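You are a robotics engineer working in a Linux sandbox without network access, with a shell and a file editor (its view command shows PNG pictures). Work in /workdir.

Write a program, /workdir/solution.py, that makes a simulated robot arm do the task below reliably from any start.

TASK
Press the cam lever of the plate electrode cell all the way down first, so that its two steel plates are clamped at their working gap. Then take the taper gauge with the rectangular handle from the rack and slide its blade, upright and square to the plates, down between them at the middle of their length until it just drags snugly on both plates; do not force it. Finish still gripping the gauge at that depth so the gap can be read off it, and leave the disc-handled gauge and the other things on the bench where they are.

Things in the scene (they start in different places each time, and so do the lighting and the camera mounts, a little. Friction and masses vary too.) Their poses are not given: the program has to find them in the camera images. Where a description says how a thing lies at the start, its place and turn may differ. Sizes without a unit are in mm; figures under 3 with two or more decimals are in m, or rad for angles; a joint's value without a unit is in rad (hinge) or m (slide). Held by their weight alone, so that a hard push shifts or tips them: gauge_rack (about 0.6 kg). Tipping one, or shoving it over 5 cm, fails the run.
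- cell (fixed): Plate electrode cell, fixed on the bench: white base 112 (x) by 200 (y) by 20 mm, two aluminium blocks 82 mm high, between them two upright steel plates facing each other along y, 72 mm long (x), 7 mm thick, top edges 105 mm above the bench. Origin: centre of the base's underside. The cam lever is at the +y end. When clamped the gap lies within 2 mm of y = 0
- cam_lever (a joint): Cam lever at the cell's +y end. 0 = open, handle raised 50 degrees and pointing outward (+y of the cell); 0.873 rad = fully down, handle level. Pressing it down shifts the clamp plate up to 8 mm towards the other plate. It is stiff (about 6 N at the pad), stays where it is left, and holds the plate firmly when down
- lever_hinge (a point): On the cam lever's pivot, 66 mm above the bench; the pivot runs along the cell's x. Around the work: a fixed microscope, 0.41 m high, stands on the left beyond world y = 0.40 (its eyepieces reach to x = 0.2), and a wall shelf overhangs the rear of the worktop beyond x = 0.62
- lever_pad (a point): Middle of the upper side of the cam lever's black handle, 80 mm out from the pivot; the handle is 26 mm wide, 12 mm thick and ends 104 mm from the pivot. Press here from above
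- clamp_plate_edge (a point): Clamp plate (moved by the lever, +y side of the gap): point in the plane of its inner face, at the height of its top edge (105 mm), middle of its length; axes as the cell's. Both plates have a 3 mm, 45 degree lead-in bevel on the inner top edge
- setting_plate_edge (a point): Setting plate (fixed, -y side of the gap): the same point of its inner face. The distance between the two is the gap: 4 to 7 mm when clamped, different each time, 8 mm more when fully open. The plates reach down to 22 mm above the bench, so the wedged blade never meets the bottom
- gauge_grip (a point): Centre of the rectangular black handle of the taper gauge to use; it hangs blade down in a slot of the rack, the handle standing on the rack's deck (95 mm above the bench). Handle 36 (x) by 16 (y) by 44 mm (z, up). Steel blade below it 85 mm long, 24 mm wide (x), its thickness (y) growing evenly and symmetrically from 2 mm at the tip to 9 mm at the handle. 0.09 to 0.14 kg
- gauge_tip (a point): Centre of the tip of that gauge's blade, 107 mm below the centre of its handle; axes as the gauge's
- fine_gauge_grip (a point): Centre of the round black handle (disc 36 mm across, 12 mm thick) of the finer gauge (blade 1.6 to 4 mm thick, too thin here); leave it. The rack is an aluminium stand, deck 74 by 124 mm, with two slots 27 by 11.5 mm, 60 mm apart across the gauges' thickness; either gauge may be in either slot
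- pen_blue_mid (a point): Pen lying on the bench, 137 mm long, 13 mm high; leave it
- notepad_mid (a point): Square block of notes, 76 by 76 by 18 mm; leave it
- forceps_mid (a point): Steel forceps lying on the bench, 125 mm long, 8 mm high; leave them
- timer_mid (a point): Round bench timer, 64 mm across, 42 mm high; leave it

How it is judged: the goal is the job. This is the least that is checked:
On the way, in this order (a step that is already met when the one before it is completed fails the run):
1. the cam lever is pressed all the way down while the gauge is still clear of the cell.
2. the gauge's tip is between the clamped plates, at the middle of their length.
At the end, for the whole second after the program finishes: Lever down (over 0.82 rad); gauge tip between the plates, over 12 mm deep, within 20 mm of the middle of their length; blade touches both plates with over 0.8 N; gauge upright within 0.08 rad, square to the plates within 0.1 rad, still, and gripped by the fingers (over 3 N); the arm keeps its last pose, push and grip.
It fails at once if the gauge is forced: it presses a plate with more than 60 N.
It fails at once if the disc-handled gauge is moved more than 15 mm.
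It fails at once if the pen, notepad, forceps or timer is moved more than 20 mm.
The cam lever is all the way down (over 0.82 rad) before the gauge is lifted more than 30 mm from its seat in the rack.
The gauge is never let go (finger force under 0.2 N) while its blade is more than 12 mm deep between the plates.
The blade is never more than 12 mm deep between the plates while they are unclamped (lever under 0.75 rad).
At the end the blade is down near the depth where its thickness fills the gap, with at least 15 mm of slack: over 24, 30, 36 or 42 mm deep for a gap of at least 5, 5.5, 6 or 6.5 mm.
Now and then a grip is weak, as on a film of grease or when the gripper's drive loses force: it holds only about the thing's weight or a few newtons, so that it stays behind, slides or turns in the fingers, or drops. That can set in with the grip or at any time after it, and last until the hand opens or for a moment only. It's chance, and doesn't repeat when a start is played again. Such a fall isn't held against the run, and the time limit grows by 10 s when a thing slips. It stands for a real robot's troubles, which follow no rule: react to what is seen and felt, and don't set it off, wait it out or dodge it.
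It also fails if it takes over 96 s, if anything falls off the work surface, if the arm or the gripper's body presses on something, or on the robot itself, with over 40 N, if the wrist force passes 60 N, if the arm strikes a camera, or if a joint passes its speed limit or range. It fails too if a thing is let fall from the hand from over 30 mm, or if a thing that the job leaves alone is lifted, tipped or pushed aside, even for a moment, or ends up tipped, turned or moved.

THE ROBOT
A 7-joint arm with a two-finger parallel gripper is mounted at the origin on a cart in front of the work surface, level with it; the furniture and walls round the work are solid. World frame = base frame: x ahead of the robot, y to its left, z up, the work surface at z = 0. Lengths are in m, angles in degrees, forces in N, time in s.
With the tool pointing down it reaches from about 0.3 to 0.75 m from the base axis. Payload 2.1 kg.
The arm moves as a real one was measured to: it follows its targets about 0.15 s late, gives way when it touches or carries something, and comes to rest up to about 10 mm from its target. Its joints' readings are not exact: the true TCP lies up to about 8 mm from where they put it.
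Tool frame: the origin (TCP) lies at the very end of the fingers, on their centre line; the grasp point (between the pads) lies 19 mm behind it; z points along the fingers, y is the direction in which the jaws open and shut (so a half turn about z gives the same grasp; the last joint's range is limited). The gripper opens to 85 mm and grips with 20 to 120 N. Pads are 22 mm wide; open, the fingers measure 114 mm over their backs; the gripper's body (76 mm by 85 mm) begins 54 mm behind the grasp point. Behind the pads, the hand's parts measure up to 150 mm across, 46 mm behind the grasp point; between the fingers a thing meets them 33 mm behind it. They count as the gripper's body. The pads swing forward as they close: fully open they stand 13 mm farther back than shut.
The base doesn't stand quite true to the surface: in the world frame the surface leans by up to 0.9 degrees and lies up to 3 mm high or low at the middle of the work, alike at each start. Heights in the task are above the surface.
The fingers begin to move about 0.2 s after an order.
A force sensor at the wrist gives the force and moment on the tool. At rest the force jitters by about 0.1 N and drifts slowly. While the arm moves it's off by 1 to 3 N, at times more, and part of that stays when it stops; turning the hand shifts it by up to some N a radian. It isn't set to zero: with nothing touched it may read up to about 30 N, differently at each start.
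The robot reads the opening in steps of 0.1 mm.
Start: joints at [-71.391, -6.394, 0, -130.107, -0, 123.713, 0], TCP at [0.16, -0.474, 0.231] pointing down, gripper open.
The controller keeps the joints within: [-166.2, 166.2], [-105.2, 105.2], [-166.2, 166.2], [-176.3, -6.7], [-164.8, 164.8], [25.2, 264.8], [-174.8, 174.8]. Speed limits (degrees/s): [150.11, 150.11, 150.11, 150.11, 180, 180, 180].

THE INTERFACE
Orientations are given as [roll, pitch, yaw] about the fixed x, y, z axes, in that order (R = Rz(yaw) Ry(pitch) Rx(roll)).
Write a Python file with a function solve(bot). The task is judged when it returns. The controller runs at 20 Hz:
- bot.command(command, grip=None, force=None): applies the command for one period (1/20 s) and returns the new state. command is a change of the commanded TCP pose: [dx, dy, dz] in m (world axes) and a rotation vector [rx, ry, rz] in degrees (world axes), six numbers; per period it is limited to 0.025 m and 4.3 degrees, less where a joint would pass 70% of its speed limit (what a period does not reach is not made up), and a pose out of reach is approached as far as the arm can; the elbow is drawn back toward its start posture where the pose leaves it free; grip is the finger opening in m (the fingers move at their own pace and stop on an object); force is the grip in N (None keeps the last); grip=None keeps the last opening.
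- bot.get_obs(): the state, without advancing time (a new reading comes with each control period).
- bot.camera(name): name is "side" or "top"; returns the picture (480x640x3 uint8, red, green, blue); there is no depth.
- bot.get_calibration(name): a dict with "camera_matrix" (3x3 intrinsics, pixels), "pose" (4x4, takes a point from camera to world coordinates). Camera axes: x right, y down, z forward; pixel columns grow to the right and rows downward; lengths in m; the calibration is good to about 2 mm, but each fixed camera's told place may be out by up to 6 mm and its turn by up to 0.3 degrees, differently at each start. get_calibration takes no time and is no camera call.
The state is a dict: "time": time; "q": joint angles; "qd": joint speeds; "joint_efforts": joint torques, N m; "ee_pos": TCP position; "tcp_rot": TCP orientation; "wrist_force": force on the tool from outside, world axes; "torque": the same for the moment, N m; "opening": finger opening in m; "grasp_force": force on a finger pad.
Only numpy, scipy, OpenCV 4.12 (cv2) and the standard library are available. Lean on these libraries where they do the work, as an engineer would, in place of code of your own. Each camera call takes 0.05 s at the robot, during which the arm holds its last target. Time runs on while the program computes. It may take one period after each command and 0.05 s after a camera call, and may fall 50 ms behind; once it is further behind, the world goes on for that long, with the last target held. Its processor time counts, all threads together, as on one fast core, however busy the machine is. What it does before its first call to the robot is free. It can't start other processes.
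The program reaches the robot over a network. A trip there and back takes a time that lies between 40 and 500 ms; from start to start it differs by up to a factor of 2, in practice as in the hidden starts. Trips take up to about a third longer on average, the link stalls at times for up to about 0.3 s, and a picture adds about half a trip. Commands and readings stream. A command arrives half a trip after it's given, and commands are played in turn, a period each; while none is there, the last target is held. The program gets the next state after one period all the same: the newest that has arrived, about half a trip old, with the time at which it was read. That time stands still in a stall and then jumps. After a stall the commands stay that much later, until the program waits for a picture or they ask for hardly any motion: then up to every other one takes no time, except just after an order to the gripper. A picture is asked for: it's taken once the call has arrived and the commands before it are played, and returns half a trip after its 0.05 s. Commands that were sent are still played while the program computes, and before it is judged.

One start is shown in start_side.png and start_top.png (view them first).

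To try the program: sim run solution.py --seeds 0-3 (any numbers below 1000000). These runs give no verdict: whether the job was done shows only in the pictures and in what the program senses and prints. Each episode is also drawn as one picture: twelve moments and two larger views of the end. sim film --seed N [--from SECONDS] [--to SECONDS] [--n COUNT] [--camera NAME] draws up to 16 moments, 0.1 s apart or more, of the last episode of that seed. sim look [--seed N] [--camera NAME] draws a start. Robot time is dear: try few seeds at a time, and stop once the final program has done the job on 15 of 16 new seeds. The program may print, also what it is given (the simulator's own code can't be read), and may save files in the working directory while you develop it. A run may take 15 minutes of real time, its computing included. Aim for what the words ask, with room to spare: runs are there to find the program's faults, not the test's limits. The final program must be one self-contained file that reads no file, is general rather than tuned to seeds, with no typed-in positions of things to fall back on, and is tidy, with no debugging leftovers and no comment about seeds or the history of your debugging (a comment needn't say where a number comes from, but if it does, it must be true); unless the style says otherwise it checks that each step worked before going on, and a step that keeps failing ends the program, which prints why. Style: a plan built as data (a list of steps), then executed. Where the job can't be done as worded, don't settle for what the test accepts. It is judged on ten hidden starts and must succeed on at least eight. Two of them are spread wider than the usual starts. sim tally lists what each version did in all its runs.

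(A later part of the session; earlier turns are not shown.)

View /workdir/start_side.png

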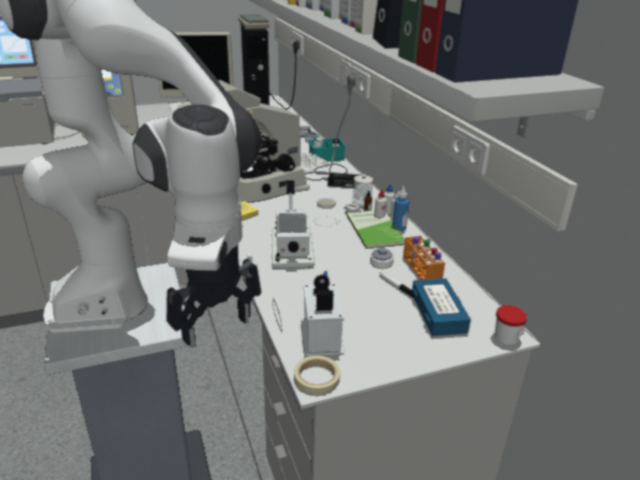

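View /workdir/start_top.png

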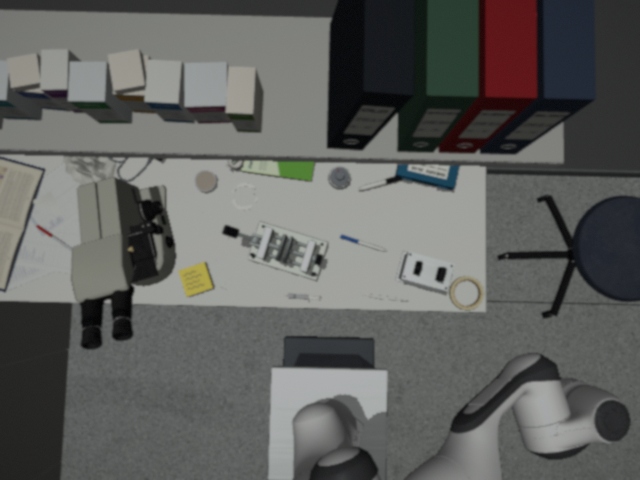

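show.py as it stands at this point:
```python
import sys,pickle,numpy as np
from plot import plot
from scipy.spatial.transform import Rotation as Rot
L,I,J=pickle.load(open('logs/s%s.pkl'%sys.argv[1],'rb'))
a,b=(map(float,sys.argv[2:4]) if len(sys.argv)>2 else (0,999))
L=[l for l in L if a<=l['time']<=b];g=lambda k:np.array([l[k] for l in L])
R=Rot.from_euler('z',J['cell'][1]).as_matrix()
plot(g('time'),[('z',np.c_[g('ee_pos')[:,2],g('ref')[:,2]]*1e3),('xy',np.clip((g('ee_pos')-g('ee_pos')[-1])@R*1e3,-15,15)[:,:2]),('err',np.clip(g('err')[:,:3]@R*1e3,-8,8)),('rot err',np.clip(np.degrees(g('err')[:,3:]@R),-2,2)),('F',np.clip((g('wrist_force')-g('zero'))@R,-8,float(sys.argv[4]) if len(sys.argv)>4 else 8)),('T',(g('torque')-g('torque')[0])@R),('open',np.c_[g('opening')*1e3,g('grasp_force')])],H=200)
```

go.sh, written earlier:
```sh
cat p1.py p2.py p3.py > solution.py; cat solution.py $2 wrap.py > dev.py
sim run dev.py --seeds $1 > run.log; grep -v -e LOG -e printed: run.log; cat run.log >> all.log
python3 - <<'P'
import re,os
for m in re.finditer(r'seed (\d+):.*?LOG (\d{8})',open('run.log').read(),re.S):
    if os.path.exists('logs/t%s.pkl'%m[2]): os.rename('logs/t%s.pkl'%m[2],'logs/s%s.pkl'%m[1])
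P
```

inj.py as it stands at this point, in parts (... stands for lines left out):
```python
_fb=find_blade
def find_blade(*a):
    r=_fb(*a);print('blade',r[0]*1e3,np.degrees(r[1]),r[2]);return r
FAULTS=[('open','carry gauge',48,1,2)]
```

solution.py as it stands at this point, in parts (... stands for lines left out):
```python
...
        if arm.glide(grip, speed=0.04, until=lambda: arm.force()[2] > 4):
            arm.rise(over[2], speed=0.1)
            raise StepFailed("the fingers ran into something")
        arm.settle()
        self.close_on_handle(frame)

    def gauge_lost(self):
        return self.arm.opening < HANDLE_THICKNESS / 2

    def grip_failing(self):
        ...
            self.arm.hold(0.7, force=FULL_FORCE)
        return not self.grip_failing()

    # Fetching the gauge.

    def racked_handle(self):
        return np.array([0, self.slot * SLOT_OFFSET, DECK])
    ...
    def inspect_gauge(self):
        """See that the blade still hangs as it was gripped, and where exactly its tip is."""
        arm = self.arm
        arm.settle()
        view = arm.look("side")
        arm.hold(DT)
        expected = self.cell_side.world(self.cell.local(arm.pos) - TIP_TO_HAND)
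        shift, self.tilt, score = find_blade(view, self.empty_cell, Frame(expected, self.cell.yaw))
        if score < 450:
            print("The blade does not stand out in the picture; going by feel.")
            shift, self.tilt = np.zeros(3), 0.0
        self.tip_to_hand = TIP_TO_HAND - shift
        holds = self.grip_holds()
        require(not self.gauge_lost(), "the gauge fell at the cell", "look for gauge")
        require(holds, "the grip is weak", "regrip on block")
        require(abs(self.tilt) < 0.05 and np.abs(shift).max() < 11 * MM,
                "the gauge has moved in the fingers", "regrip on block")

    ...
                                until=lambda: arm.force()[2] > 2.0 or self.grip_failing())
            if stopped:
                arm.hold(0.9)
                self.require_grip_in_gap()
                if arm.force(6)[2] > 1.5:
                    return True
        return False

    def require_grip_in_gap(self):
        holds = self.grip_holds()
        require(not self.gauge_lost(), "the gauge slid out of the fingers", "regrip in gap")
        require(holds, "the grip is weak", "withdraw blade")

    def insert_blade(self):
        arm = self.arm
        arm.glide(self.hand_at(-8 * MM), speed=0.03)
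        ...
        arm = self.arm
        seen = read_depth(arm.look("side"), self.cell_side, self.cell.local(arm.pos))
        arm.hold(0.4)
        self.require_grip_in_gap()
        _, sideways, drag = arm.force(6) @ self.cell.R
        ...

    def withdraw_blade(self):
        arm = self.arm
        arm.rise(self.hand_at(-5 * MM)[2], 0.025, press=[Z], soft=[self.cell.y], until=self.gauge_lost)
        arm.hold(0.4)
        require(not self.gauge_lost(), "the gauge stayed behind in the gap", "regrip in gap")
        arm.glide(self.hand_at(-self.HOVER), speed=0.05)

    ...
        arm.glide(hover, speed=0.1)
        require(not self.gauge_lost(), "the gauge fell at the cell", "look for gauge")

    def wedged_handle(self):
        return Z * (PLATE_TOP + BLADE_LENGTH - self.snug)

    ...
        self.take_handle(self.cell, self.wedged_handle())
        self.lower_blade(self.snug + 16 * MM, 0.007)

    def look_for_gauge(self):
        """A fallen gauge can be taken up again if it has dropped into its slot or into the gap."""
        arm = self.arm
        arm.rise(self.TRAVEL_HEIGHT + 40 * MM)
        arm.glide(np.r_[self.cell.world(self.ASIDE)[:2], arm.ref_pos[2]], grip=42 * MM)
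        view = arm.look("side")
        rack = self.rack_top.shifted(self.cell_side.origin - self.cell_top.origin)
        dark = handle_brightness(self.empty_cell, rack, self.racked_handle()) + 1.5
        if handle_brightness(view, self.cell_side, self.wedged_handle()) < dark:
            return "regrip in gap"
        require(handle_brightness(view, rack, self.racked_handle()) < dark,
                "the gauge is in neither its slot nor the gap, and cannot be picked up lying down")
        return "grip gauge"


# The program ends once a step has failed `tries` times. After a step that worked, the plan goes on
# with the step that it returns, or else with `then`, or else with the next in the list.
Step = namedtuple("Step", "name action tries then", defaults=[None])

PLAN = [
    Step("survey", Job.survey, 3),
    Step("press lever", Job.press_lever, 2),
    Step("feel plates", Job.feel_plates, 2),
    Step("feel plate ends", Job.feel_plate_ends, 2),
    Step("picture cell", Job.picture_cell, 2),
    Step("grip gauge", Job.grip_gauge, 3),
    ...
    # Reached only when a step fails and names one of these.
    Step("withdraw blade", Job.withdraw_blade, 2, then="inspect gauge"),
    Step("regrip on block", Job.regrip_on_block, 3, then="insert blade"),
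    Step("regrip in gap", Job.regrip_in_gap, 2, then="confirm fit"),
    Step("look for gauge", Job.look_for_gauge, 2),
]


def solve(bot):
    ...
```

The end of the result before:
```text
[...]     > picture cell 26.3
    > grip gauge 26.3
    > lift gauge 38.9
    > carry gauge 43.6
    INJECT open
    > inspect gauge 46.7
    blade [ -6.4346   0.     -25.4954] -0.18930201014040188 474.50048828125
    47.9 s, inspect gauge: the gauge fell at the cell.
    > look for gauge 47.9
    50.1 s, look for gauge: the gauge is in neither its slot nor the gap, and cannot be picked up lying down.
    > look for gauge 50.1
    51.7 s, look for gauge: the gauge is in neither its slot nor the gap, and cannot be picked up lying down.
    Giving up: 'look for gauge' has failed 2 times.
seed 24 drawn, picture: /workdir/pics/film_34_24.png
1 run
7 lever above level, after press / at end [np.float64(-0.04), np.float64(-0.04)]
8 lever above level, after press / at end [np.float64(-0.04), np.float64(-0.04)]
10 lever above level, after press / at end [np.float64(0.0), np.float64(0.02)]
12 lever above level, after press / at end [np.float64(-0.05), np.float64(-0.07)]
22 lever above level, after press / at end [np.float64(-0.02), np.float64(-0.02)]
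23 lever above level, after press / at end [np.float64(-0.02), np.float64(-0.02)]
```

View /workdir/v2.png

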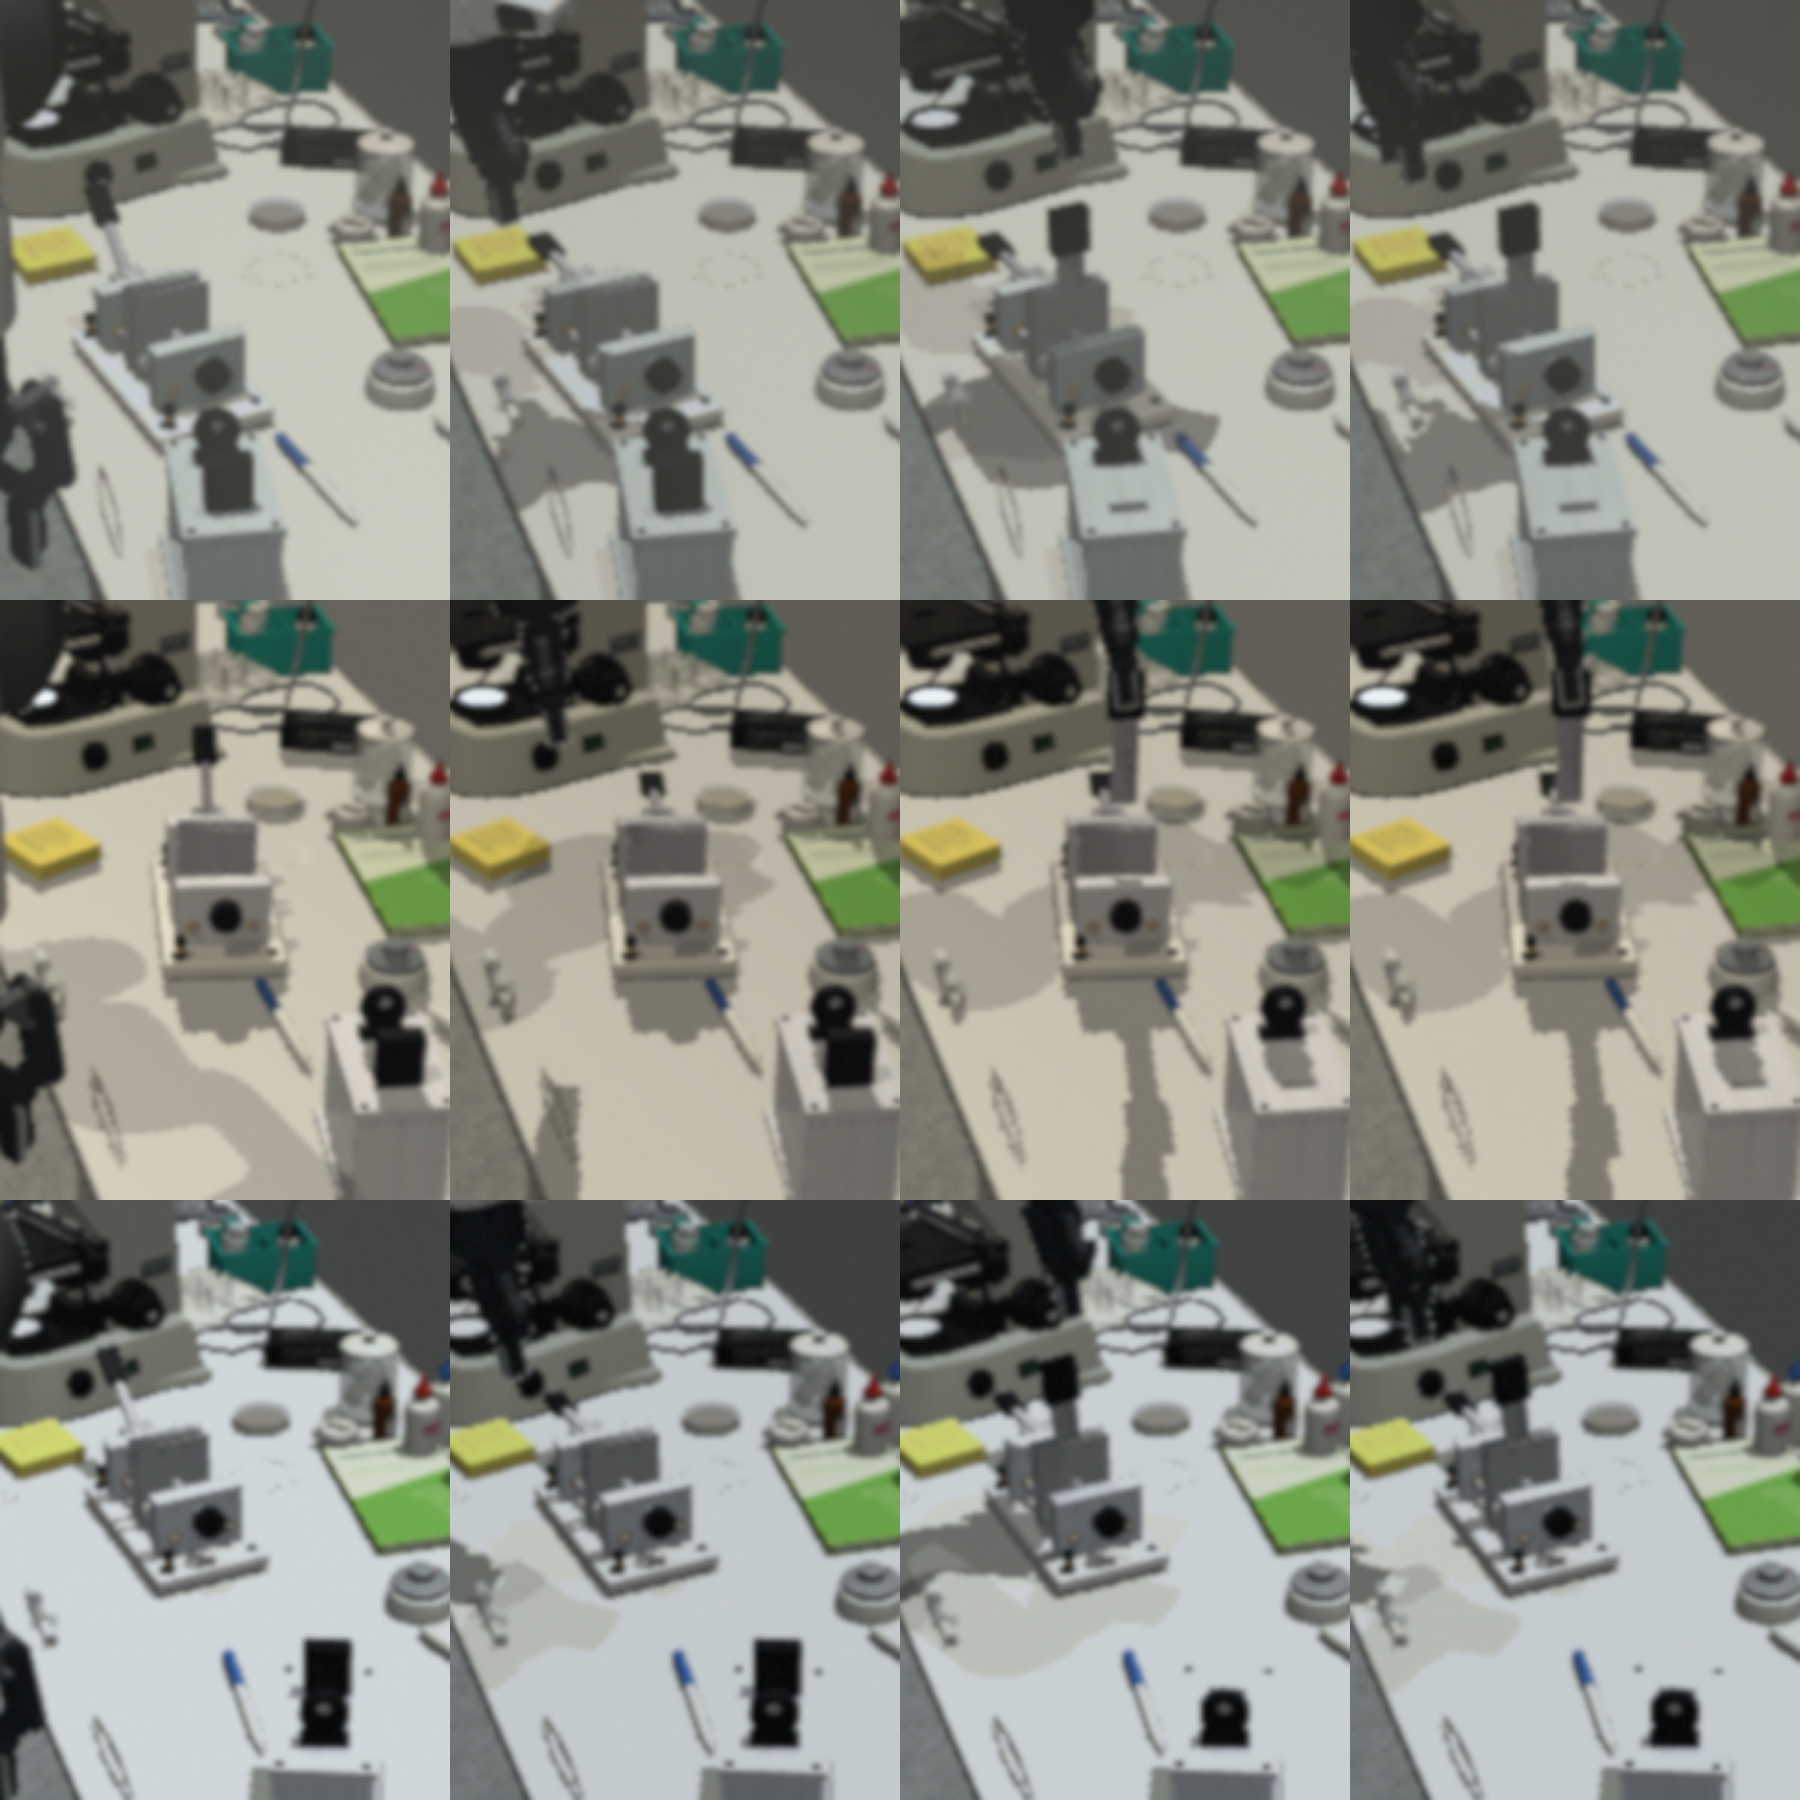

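```bash
cd /workdir; python3 - <<'E'
def sub(s,a,b):
    assert s.count(a)==1,a
    return s.replace(a,b)
s=open('p3.py').read()
a=s.index("    def wedged_handle");b=s.index("# A step is tried" if "# A step is tried" in s else "# The program ends once")
s=s[:a]+'''    def look_for_gauge(self):
        """A fallen gauge can be taken up again if it has dropped into the gap or into its slot."""
        arm, cell = self.arm, self.cell_side
        arm.rise(self.TRAVEL_HEIGHT + 40 * MM)
        arm.glide(np.r_[self.cell.world(self.ASIDE)[:2], arm.ref_pos[2]], grip=42 * MM)
        view = arm.look("side")
        rack = self.rack_top.shifted(cell.origin - self.cell_top.origin)
        black = handle_brightness(self.empty_cell, rack, self.racked_handle()) + 1.5
        places = [np.array([x * MM, 0, PLATE_TOP + BLADE_LENGTH - self.snug]) for x in range(-50, 51, 2)]
        newly_black = [p for p in places
                       if handle_brightness(view, cell, p) < black < handle_brightness(self.empty_cell, cell, p)]
        if len(newly_black) >= 4:
            self.wedged_handle = np.mean(newly_black, axis=0)
            return "regrip in gap"
        require(handle_brightness(view, rack, self.racked_handle()) < black,
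                "the gauge is in neither the gap nor its slot, and cannot be picked up lying down")
        return "grip gauge"

    def regrip_in_gap(self):
        self.take_handle(self.cell, self.wedged_handle)
        self.tip_to_hand = TIP_TO_HAND


'''+s[b:]
s=sub(s,'slid out of the fingers", "regrip in gap"','slid out of the fingers", "look for gauge"')
s=sub(s,'stayed behind in the gap", "regrip in gap"','stayed behind in the gap", "look for gauge"')
s=sub(s,'''    Step("regrip in gap", Job.regrip_in_gap, 2, then="confirm fit"),
    Step("look for gauge", Job.look_for_gauge, 2),
''','''    Step("look for gauge", Job.look_for_gauge, 2),
    Step("regrip in gap", Job.regrip_in_gap, 2, then="withdraw blade"),
''')
s=sub(s,'''arm.rise(self.hand_at(-5 * MM)[2], 0.025, press=[Z]''','''arm.rise(self.hand_at(-10 * MM)[2], 0.025, press=[Z]''')
s=sub(s,'''        arm.settle()
        view = arm.look("side")
        arm.hold(DT)
''','''        arm.settle()
        view = arm.look("side")
        arm.hold(DT)
        require(not self.gauge_lost(), "the gauge fell at the cell", "look for gauge")
''')
s=sub(s,'''        holds = self.grip_holds()
        require(not self.gauge_lost(), "the gauge fell at the cell", "look for gauge")
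        require(holds, "the grip is weak", "regrip on block")
''','''        self.require_grip(if_weak="regrip on block")
''')
s=sub(s,'''    def require_grip_in_gap(self):
        holds = self.grip_holds()
        require(not self.gauge_lost(), "the gauge slid out of the fingers", "look for gauge")
        require(holds, "the grip is weak", "withdraw blade")

''','')
s=s.replace("self.require_grip_in_gap()",'self.require_grip(if_weak="withdraw blade")')
s=sub(s,'''    # Fetching the gauge.
''','''    def require_gauge(self):
        require(not self.gauge_lost(), "the gauge has slipped out of the fingers", "look for gauge")

    def require_grip(self, if_weak):
        holds = self.grip_holds()
        self.require_gauge()
        require(holds, "the grip is weak", if_weak)

    # Fetching the gauge.
''')
import re
s=re.sub(r'require\(not self.gauge_lost\(\), "the gauge (fell|stayed behind in the gap)[^"]*", "look for gauge"\)','self.require_gauge()',s)
open('p3.py','w').write(s)
E
t(){ (cat inj_base.py; echo "FAULTS=$2") > inj.py; bash go.sh $1 inj.py | grep -v -e '> survey' -e '> press' -e '> feel'; }
t 24 "[('open','carry gauge',48,1,2)]"; python3 show.py 24 48 100 25; sed -n '/^# -* steps/,$p' solution.py
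```

View /workdir/v.png

```text
seed 24: ran (53.67 s, 0.4 s of it while the program computed)
  peaks (forces smoothed over 0.04 s; joint_speed as a share of its limit): {'wrist_N': 24.69, 'joint_speed': 0.28}
    > picture cell 26.3
    > grip gauge 26.3
    > lift gauge 38.9
    > carry gauge 43.6
    INJECT open
    > inspect gauge 46.7
    47.9 s, inspect gauge: the gauge has slipped out of the fingers.
    > look for gauge 47.9
    50.1 s, look for gauge: the gauge is in neither the gap nor its slot, and cannot be picked up lying down.
    > look for gauge 50.1
    51.7 s, look for gauge: the gauge is in neither the gap nor its slot, and cannot be picked up lying down.
    Giving up: 'look for gauge' has failed 2 times.
seed 24 drawn, picture: /workdir/pics/film_35_24.png
1 run
# ---------------------------------------------------------------- steps

def hand_rotation(yaw):
    """Fingers down and leaning back, jaws along the y axis of a frame with this yaw."""
    return turn(Z, yaw) @ turn(Y, -LEAN) @ turn(X, np.pi)


class Job:
    """The steps of the job, and what they find out for one another."""
    TRAVEL_HEIGHT = 0.19
    ASIDE = (-0.1, 0, TRAVEL_HEIGHT)    # from the cell: out of the side camera's way
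    HOVER = 25 * MM                     # blade tip above the plates before it goes in

    def __init__(self, bot):
        self.arm = Arm(bot)
        self.standing = False   # the gauge stands on the cell's block, between loosened fingers
        self.tilt = 0.0

    # Finding and clamping the cell.

    def survey(self):
        top, side = self.arm.look("top"), self.arm.look("side")
        spots, shape = top.dark_spots(), cell_shape()
        self.cell_top = find_cell(top, spots, shape)
        self.cell_side = side.refind(shape, self.cell_top)
        self.side_misfit = side.misfit(shape, self.cell_side)
        self.rack_top, self.slot = find_rack(top, side, spots, self.cell_top)
        self.cell = self.cell_top
        offset, twist = self.cell_side.origin - self.cell.origin, self.cell_side.yaw - self.cell.yaw
        if abs(twist) < 0.025:      # the side view judges x as well as the top view does, y less well
            self.cell = Frame(self.cell.origin + offset * (0.45, 0.2, 0), self.cell.yaw + 0.4 * twist)

    def press_lever(self):
        """Follow the pad round its arc with shut fingers, then lean on it until it is at its stop."""
        arm, cell = self.arm, self.cell
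        arc = [cell.world(HINGE + turn(X, angle) @ [0, PAD_RADIUS, PAD_HALF_THICKNESS])
               for angle in np.linspace(LEVER_RISE, 0, 8)]
        start, lean_on = arc[0] + Z * 22 * MM, [cell.y, Z]
        arm.rise(self.TRAVEL_HEIGHT)
        arm.glide(np.r_[start[:2], self.TRAVEL_HEIGHT], rot=hand_rotation(cell.yaw), grip=0.0, force=60)
        arm.glide(start, speed=0.08)
        arm.settle(3 * MM)
        arm.tare()
        arm.glide(*arc, speed=0.035, press=lean_on, until=lambda: arm.force()[2] > 15)
        arm.glide(arm.ref_pos - Z * 45 * MM, speed=0.015, press=lean_on, until=lambda: arm.force()[2] > 15)
        arm.hold(0.3)
        height = arm.pos[2]
        arm.hold(0.3)
        stopped = height - arm.pos[2] < 1.5 * MM and arm.force()[2] > 13
        offset = arm.pos[2] - FINGER_HALF_WIDTH * np.sin(LEAN) - arc[-1][2]
        arm.rise(PLATE_TOP + 35 * MM, speed=0.15, press=lean_on)
        require(stopped and abs(offset) < 12 * MM, "the lever did not come down to its stop")
        self.cell = cell.shifted(Z * offset)

    def feel_plates(self):
        """Take the clamped plates lightly between the fingers: that gives the gap and its middle."""
        arm, cell = self.arm, self.cell
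        arm.rise(PLATE_TOP + 30 * MM)
        arm.glide(cell.world([0, 0, PLATE_TOP + 30 * MM]), speed=0.2, grip=60 * MM)
        arm.glide(cell.world([0, 0, PLATE_TOP - 14 * MM]), speed=0.08)
        arm.settle(2 * MM)
        self.close_gently(cell.y, 2 * PLATE_THICKNESS + 4 * MM, 30 * MM)
        self.gap = arm.opening + PAD_SQUASH - 2 * PLATE_THICKNESS
        middle = cell.local(arm.pos)[1]
        arm.hold(0.6, grip=40 * MM)
        require(3 * MM < self.gap < 7.8 * MM, f"{self.gap / MM:.1f} mm is no working gap", "press lever")
        self.cell = cell.shifted(cell.y * middle)
        self.snug = BEVEL + BLADE_LENGTH * (self.gap - BLADE_TIP) / (BLADE_ROOT - BLADE_TIP)

    def feel_plate_ends(self):
        """Touch the plates' near ends to find the middle of their length."""
        arm, cell = self.arm, self.cell
        reach = PLATE_LENGTH / 2 + FINGER_HALF_WIDTH
        arm.glide(cell.world([-reach - 20 * MM, 0, PLATE_TOP - 14 * MM]), speed=0.12)
        arm.hold(0.2)
        arm.settle(3 * MM, grip=4 * MM)
        arm.tare()
        contact = arm.touch(cell.x, 44 * MM)
        require(contact is not None, "the plates' ends were not felt", "feel plates")
        self.cell = cell = cell.shifted(cell.x * (cell.local(contact)[0] + reach))
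        self.rack = self.rack_top.shifted(cell.origin - self.cell_top.origin + CELL_TO_RACK_BIAS)
        arm.glide(cell.world([-reach - 30 * MM, 0, PLATE_TOP - 14 * MM]), cell.world(self.ASIDE),
                  speed=0.15, press=[cell.x])

    def picture_cell(self):
        """Keep a clear side picture of the empty cell, against which the gauge will show."""
        self.empty_cell = view = self.arm.look("side")
        shape = cell_shape()
        again = view.refind(shape, self.cell_side if self.side_misfit < 0.6 else self.cell_top)
        if view.misfit(shape, again) < self.side_misfit:
            self.cell_side, self.side_misfit = again, view.misfit(shape, again)
        require(self.side_misfit < 0.9, "nothing in the side pictures matches the cell")

    # Gripping.

    def close_gently(self, axis, width, rate):
        """Shut the fingers on something `width` thick, letting it centre the hand along `axis`."""
        arm = self.arm
        arm.tare()
        opening = arm.opening
        while opening > width - 3 * MM and arm.squeeze < 8:
            opening -= rate * DT * (0.25 if abs(axis @ arm.force()) > 0.6 else 1)
            arm.tick(soft=[axis], slack=0.3, grip=opening, force=20)
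        arm.hold(0.7, grip=0.0)

    def close_on_handle(self, frame):
        self.close_gently(frame.y, HANDLE_THICKNESS, 10 * MM)
        self.arm.wait(0.8, soft=[frame.x, frame.y], force=GRIP_FORCE)
        require(abs(self.arm.opening - HANDLE_THICKNESS) < 2.5 * MM, "the handle is not between the fingers")
        require(self.arm.squeeze > WEAK_FORCE, "the grip is weak")

    def take_handle(self, frame, underside):
        """Come down over the upright handle whose underside is at this point of `frame`, and grip it."""
        arm = self.arm
        grip = frame.world(underside + GRIP)
        over = grip + Z * HANDLE_HEIGHT
        if np.linalg.norm((grip - arm.ref_pos)[:2]) > 20 * MM:
            arm.rise(self.TRAVEL_HEIGHT)
            arm.glide(np.r_[over[:2], self.TRAVEL_HEIGHT], over, rot=hand_rotation(frame.yaw), grip=42 * MM)
        else:
            arm.hold(0.8, grip=42 * MM)
            arm.glide(np.r_[grip[:2], arm.ref_pos[2]], rot=hand_rotation(frame.yaw), speed=0.05)
        arm.settle(2 * MM)
        arm.tare()
        if arm.glide(grip, speed=0.04, until=lambda: arm.force()[2] > 4):
            arm.rise(over[2], speed=0.1)
            raise StepFailed("the fingers ran into something")
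        arm.settle()
        self.close_on_handle(frame)

    def gauge_lost(self):
        return self.arm.opening < HANDLE_THICKNESS / 2

    def grip_failing(self):
        return self.gauge_lost() or self.arm.squeeze < WEAK_FORCE

    def grip_holds(self):
        """Whether the grip is sound, if need be after squeezing harder."""
        if self.grip_failing() and not self.gauge_lost():
            self.arm.hold(0.7, force=FULL_FORCE)
        return not self.grip_failing()

    def require_gauge(self):
        require(not self.gauge_lost(), "the gauge has slipped out of the fingers", "look for gauge")

    def require_grip(self, if_weak):
        holds = self.grip_holds()
        self.require_gauge()
        require(holds, "the grip is weak", if_weak)

    # Fetching the gauge.

    def racked_handle(self):
        return np.array([0, self.slot * SLOT_OFFSET, DECK])

    def grip_gauge(self):
        self.take_handle(self.rack, self.racked_handle())

    def lift_gauge(self):
        """Draw the blade straight out, yielding sideways so as not to drag the rack."""
        arm, seat = self.arm, self.arm.ref_pos[2]
        soft = [self.rack.x, self.rack.y]
        for height, speed, slack in ((20 * MM, 0.018, 0.6), (BLADE_LENGTH + 5 * MM, 0.04, 1.0)):
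            while arm.ref_pos[2] < seat + height - MM:
                arm.rise(seat + height, speed, soft=soft, slack=slack, until=self.grip_failing)
                if self.grip_holds():
                    continue
                require(not self.gauge_lost(), "the gauge stayed behind in the rack", "grip gauge")
                if arm.ref_pos[2] < seat + BLADE_LENGTH - 5 * MM:
                    arm.glide(np.r_[arm.ref_pos[:2], seat], speed=0.04, soft=soft,
                              until=lambda: arm.force()[2] > 4 or self.gauge_lost())
                    arm.hold(0.5)
                    raise StepFailed("the grip went weak, so the gauge was set back", "grip gauge")
                break
        arm.rise(seat + BLADE_LENGTH + HANDLE_HEIGHT + 25 * MM, speed=0.12)
        self.require_gauge()

    def carry_gauge(self):
        arm, cell = self.arm, self.cell
        self.tip_to_hand = TIP_TO_HAND
        hover = cell.world(Z * (PLATE_TOP + self.HOVER) + TIP_TO_HAND)
        arm.glide(np.r_[hover[:2], arm.ref_pos[2]], hover, rot=hand_rotation(cell.yaw), speed=0.2,
                  until=self.gauge_lost)
        self.require_gauge()

    def inspect_gauge(self):
        """See that the blade still hangs as it was gripped, and where exactly its tip is."""
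        arm = self.arm
        arm.settle()
        view = arm.look("side")
        arm.hold(DT)
        self.require_gauge()
        expected = self.cell_side.world(self.cell.local(arm.pos) - TIP_TO_HAND)
        shift, self.tilt, score = find_blade(view, self.empty_cell, Frame(expected, self.cell.yaw))
        if score < 450:
            print("The blade does not stand out in the picture; going by feel.")
            shift, self.tilt = np.zeros(3), 0.0
        self.tip_to_hand = TIP_TO_HAND - shift
        self.require_grip(if_weak="regrip on block")
        require(abs(self.tilt) < 0.05 and np.abs(shift).max() < 11 * MM,
                "the gauge has moved in the fingers", "regrip on block")

    # Gauging.

    def depth(self):
        return PLATE_TOP - (self.cell.local(self.arm.pos) - self.tip_to_hand)[2]

    def hand_at(self, depth):
        """Where the hand is when the blade is this deep, at the middle of the plates."""
        return self.cell.world(Z * (PLATE_TOP - depth) + self.tip_to_hand)

    def lower_blade(self, depth, speed):
        """Go down to `depth`, yielding across the gap, unless the blade drags before that."""
        arm = self.arm
        while arm.ref_pos[2] > self.hand_at(depth)[2] + MM:
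            stopped = arm.glide(np.r_[arm.ref_pos[:2], self.hand_at(depth)[2]], speed=speed, press=[Z],
                                soft=[self.cell.y], slack=0.4,
                                until=lambda: arm.force()[2] > 2.0 or self.grip_failing())
            if stopped:
                arm.hold(0.9)
                self.require_grip(if_weak="withdraw blade")
                if arm.force(6)[2] > 1.5:
                    return True
        return False

    def insert_blade(self):
        arm = self.arm
        arm.glide(self.hand_at(-8 * MM), speed=0.03)
        arm.settle(1 * MM)
        arm.tare()
        if not (self.lower_blade(self.snug - 10 * MM, 0.015) or self.lower_blade(self.snug + 16 * MM, 0.007)):
            arm.hold(0.9)

    def confirm_fit(self):
        """The blade must drag, on both plates and not just one, at the depth where it fills the gap."""
        arm = self.arm
        seen = read_depth(arm.look("side"), self.cell_side, self.cell.local(arm.pos))
        arm.hold(0.4)
        self.require_grip(if_weak="withdraw blade")
        _, sideways, drag = arm.force(6) @ self.cell.R
        require(max(seen, self.depth()) > self.snug - 9 * MM, "the blade stopped short", "withdraw blade")
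        require(drag > 1.2 and abs(sideways) < drag, "the blade does not drag on both plates", "withdraw blade")
        print(f"Done: the blade drags with {drag:.1f} N at a depth of {self.depth() / MM:.0f} mm "
              f"({seen / MM:.0f} mm in the picture); it fills the {self.gap / MM:.1f} mm gap at {self.snug / MM:.0f} mm.")

    # Recovering.

    def withdraw_blade(self):
        arm = self.arm
        arm.rise(self.hand_at(-10 * MM)[2], 0.025, press=[Z], soft=[self.cell.y], until=self.gauge_lost)
        arm.hold(0.4)
        self.require_gauge()
        arm.glide(self.hand_at(-self.HOVER), speed=0.05)

    def regrip_on_block(self):
        """Stand the blade on the cell's block, loosen the fingers round the handle and grip afresh."""
        arm, cell = self.arm, self.cell
        if not self.standing:
            righting = -dead_zone(self.tilt, 0.04)      # a small tilt rights itself on release
            above = cell.world(BLOCK_TOP + turn(Y, righting) @ self.tip_to_hand + Z * 22 * MM)
            arm.rise(self.hand_at(-15 * MM)[2], speed=0.05)
            arm.glide(np.r_[above[:2], arm.ref_pos[2]], rot=turn(cell.y, righting) @ hand_rotation(cell.yaw),
                      speed=0.08)
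            arm.glide(above, speed=0.06)
            arm.hold(0.6)
            arm.tare()
            contact = arm.touch(-Z, 40 * MM, threshold=1.3)
            self.require_gauge()
            require(contact is not None, "the block was not felt under the blade")
            arm.hold(0.4)
            arm.rise(arm.pos[2], speed=0.03, press=[Z])
        self.standing = True
        arm.hold(0.8, grip=HANDLE_THICKNESS + 9 * MM)
        arm.glide(cell.world(BLOCK_TOP + TIP_TO_HAND), rot=hand_rotation(cell.yaw), speed=0.03)
        arm.settle()
        self.close_on_handle(cell)
        self.standing, self.tip_to_hand, self.tilt = False, TIP_TO_HAND, 0.0
        hover = self.hand_at(-self.HOVER)
        arm.rise(hover[2], speed=0.06)
        arm.glide(hover, speed=0.1)
        self.require_gauge()

    def look_for_gauge(self):
        """A fallen gauge can be taken up again if it has dropped into the gap or into its slot."""
        arm, cell = self.arm, self.cell_side
        arm.rise(self.TRAVEL_HEIGHT + 40 * MM)
        arm.glide(np.r_[self.cell.world(self.ASIDE)[:2], arm.ref_pos[2]], grip=42 * MM)
        view = arm.look("side")
        rack = self.rack_top.shifted(cell.origin - self.cell_top.origin)
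        black = handle_brightness(self.empty_cell, rack, self.racked_handle()) + 1.5
        places = [np.array([x * MM, 0, PLATE_TOP + BLADE_LENGTH - self.snug]) for x in range(-50, 51, 2)]
        newly_black = [p for p in places
                       if handle_brightness(view, cell, p) < black < handle_brightness(self.empty_cell, cell, p)]
        if len(newly_black) >= 4:
            self.wedged_handle = np.mean(newly_black, axis=0)
            return "regrip in gap"
        require(handle_brightness(view, rack, self.racked_handle()) < black,
                "the gauge is in neither the gap nor its slot, and cannot be picked up lying down")
        return "grip gauge"

    def regrip_in_gap(self):
        self.take_handle(self.cell, self.wedged_handle)
        self.tip_to_hand = TIP_TO_HAND


# The program ends once a step has failed `tries` times. After a step that worked, the plan goes on
# with the step that it returns, or else with `then`, or else with the next in the list.
Step = namedtuple("Step", "name action tries then", defaults=[None])

PLAN = [
    Step("survey", Job.survey, 3),
    Step("press lever", Job.press_lever, 2),
    Step("feel plates", Job.feel_plates, 2),
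    Step("feel plate ends", Job.feel_plate_ends, 2),
    Step("picture cell", Job.picture_cell, 2),
    Step("grip gauge", Job.grip_gauge, 3),
    Step("lift gauge", Job.lift_gauge, 4),
    Step("carry gauge", Job.carry_gauge, 3),
    Step("inspect gauge", Job.inspect_gauge, 3),
    Step("insert blade", Job.insert_blade, 3),
    Step("confirm fit", Job.confirm_fit, 3, then="done"),
    # Reached only when a step fails and names one of these.
    Step("withdraw blade", Job.withdraw_blade, 2, then="inspect gauge"),
    Step("regrip on block", Job.regrip_on_block, 3, then="insert blade"),
    Step("look for gauge", Job.look_for_gauge, 2),
    Step("regrip in gap", Job.regrip_in_gap, 2, then="withdraw blade"),
]


def solve(bot):
    job = Job(bot)
    names = [step.name for step in PLAN]
    failures = dict.fromkeys(names, 0)
    name = names[0]
    while name != "done":
        index = names.index(name)
        step = PLAN[index]
        try:
            name = step.action(job) or step.then or names[index + 1]
        except StepFailed as failure:
            failures[name] += 1
            print(f"{job.arm.state['time']:.1f} s, {name}: {failure}.")
            if failures[name] >= step.tries:
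                print(f"Giving up: '{name}' has failed {step.tries} times.")
                return
            name = failure.resume or name
```

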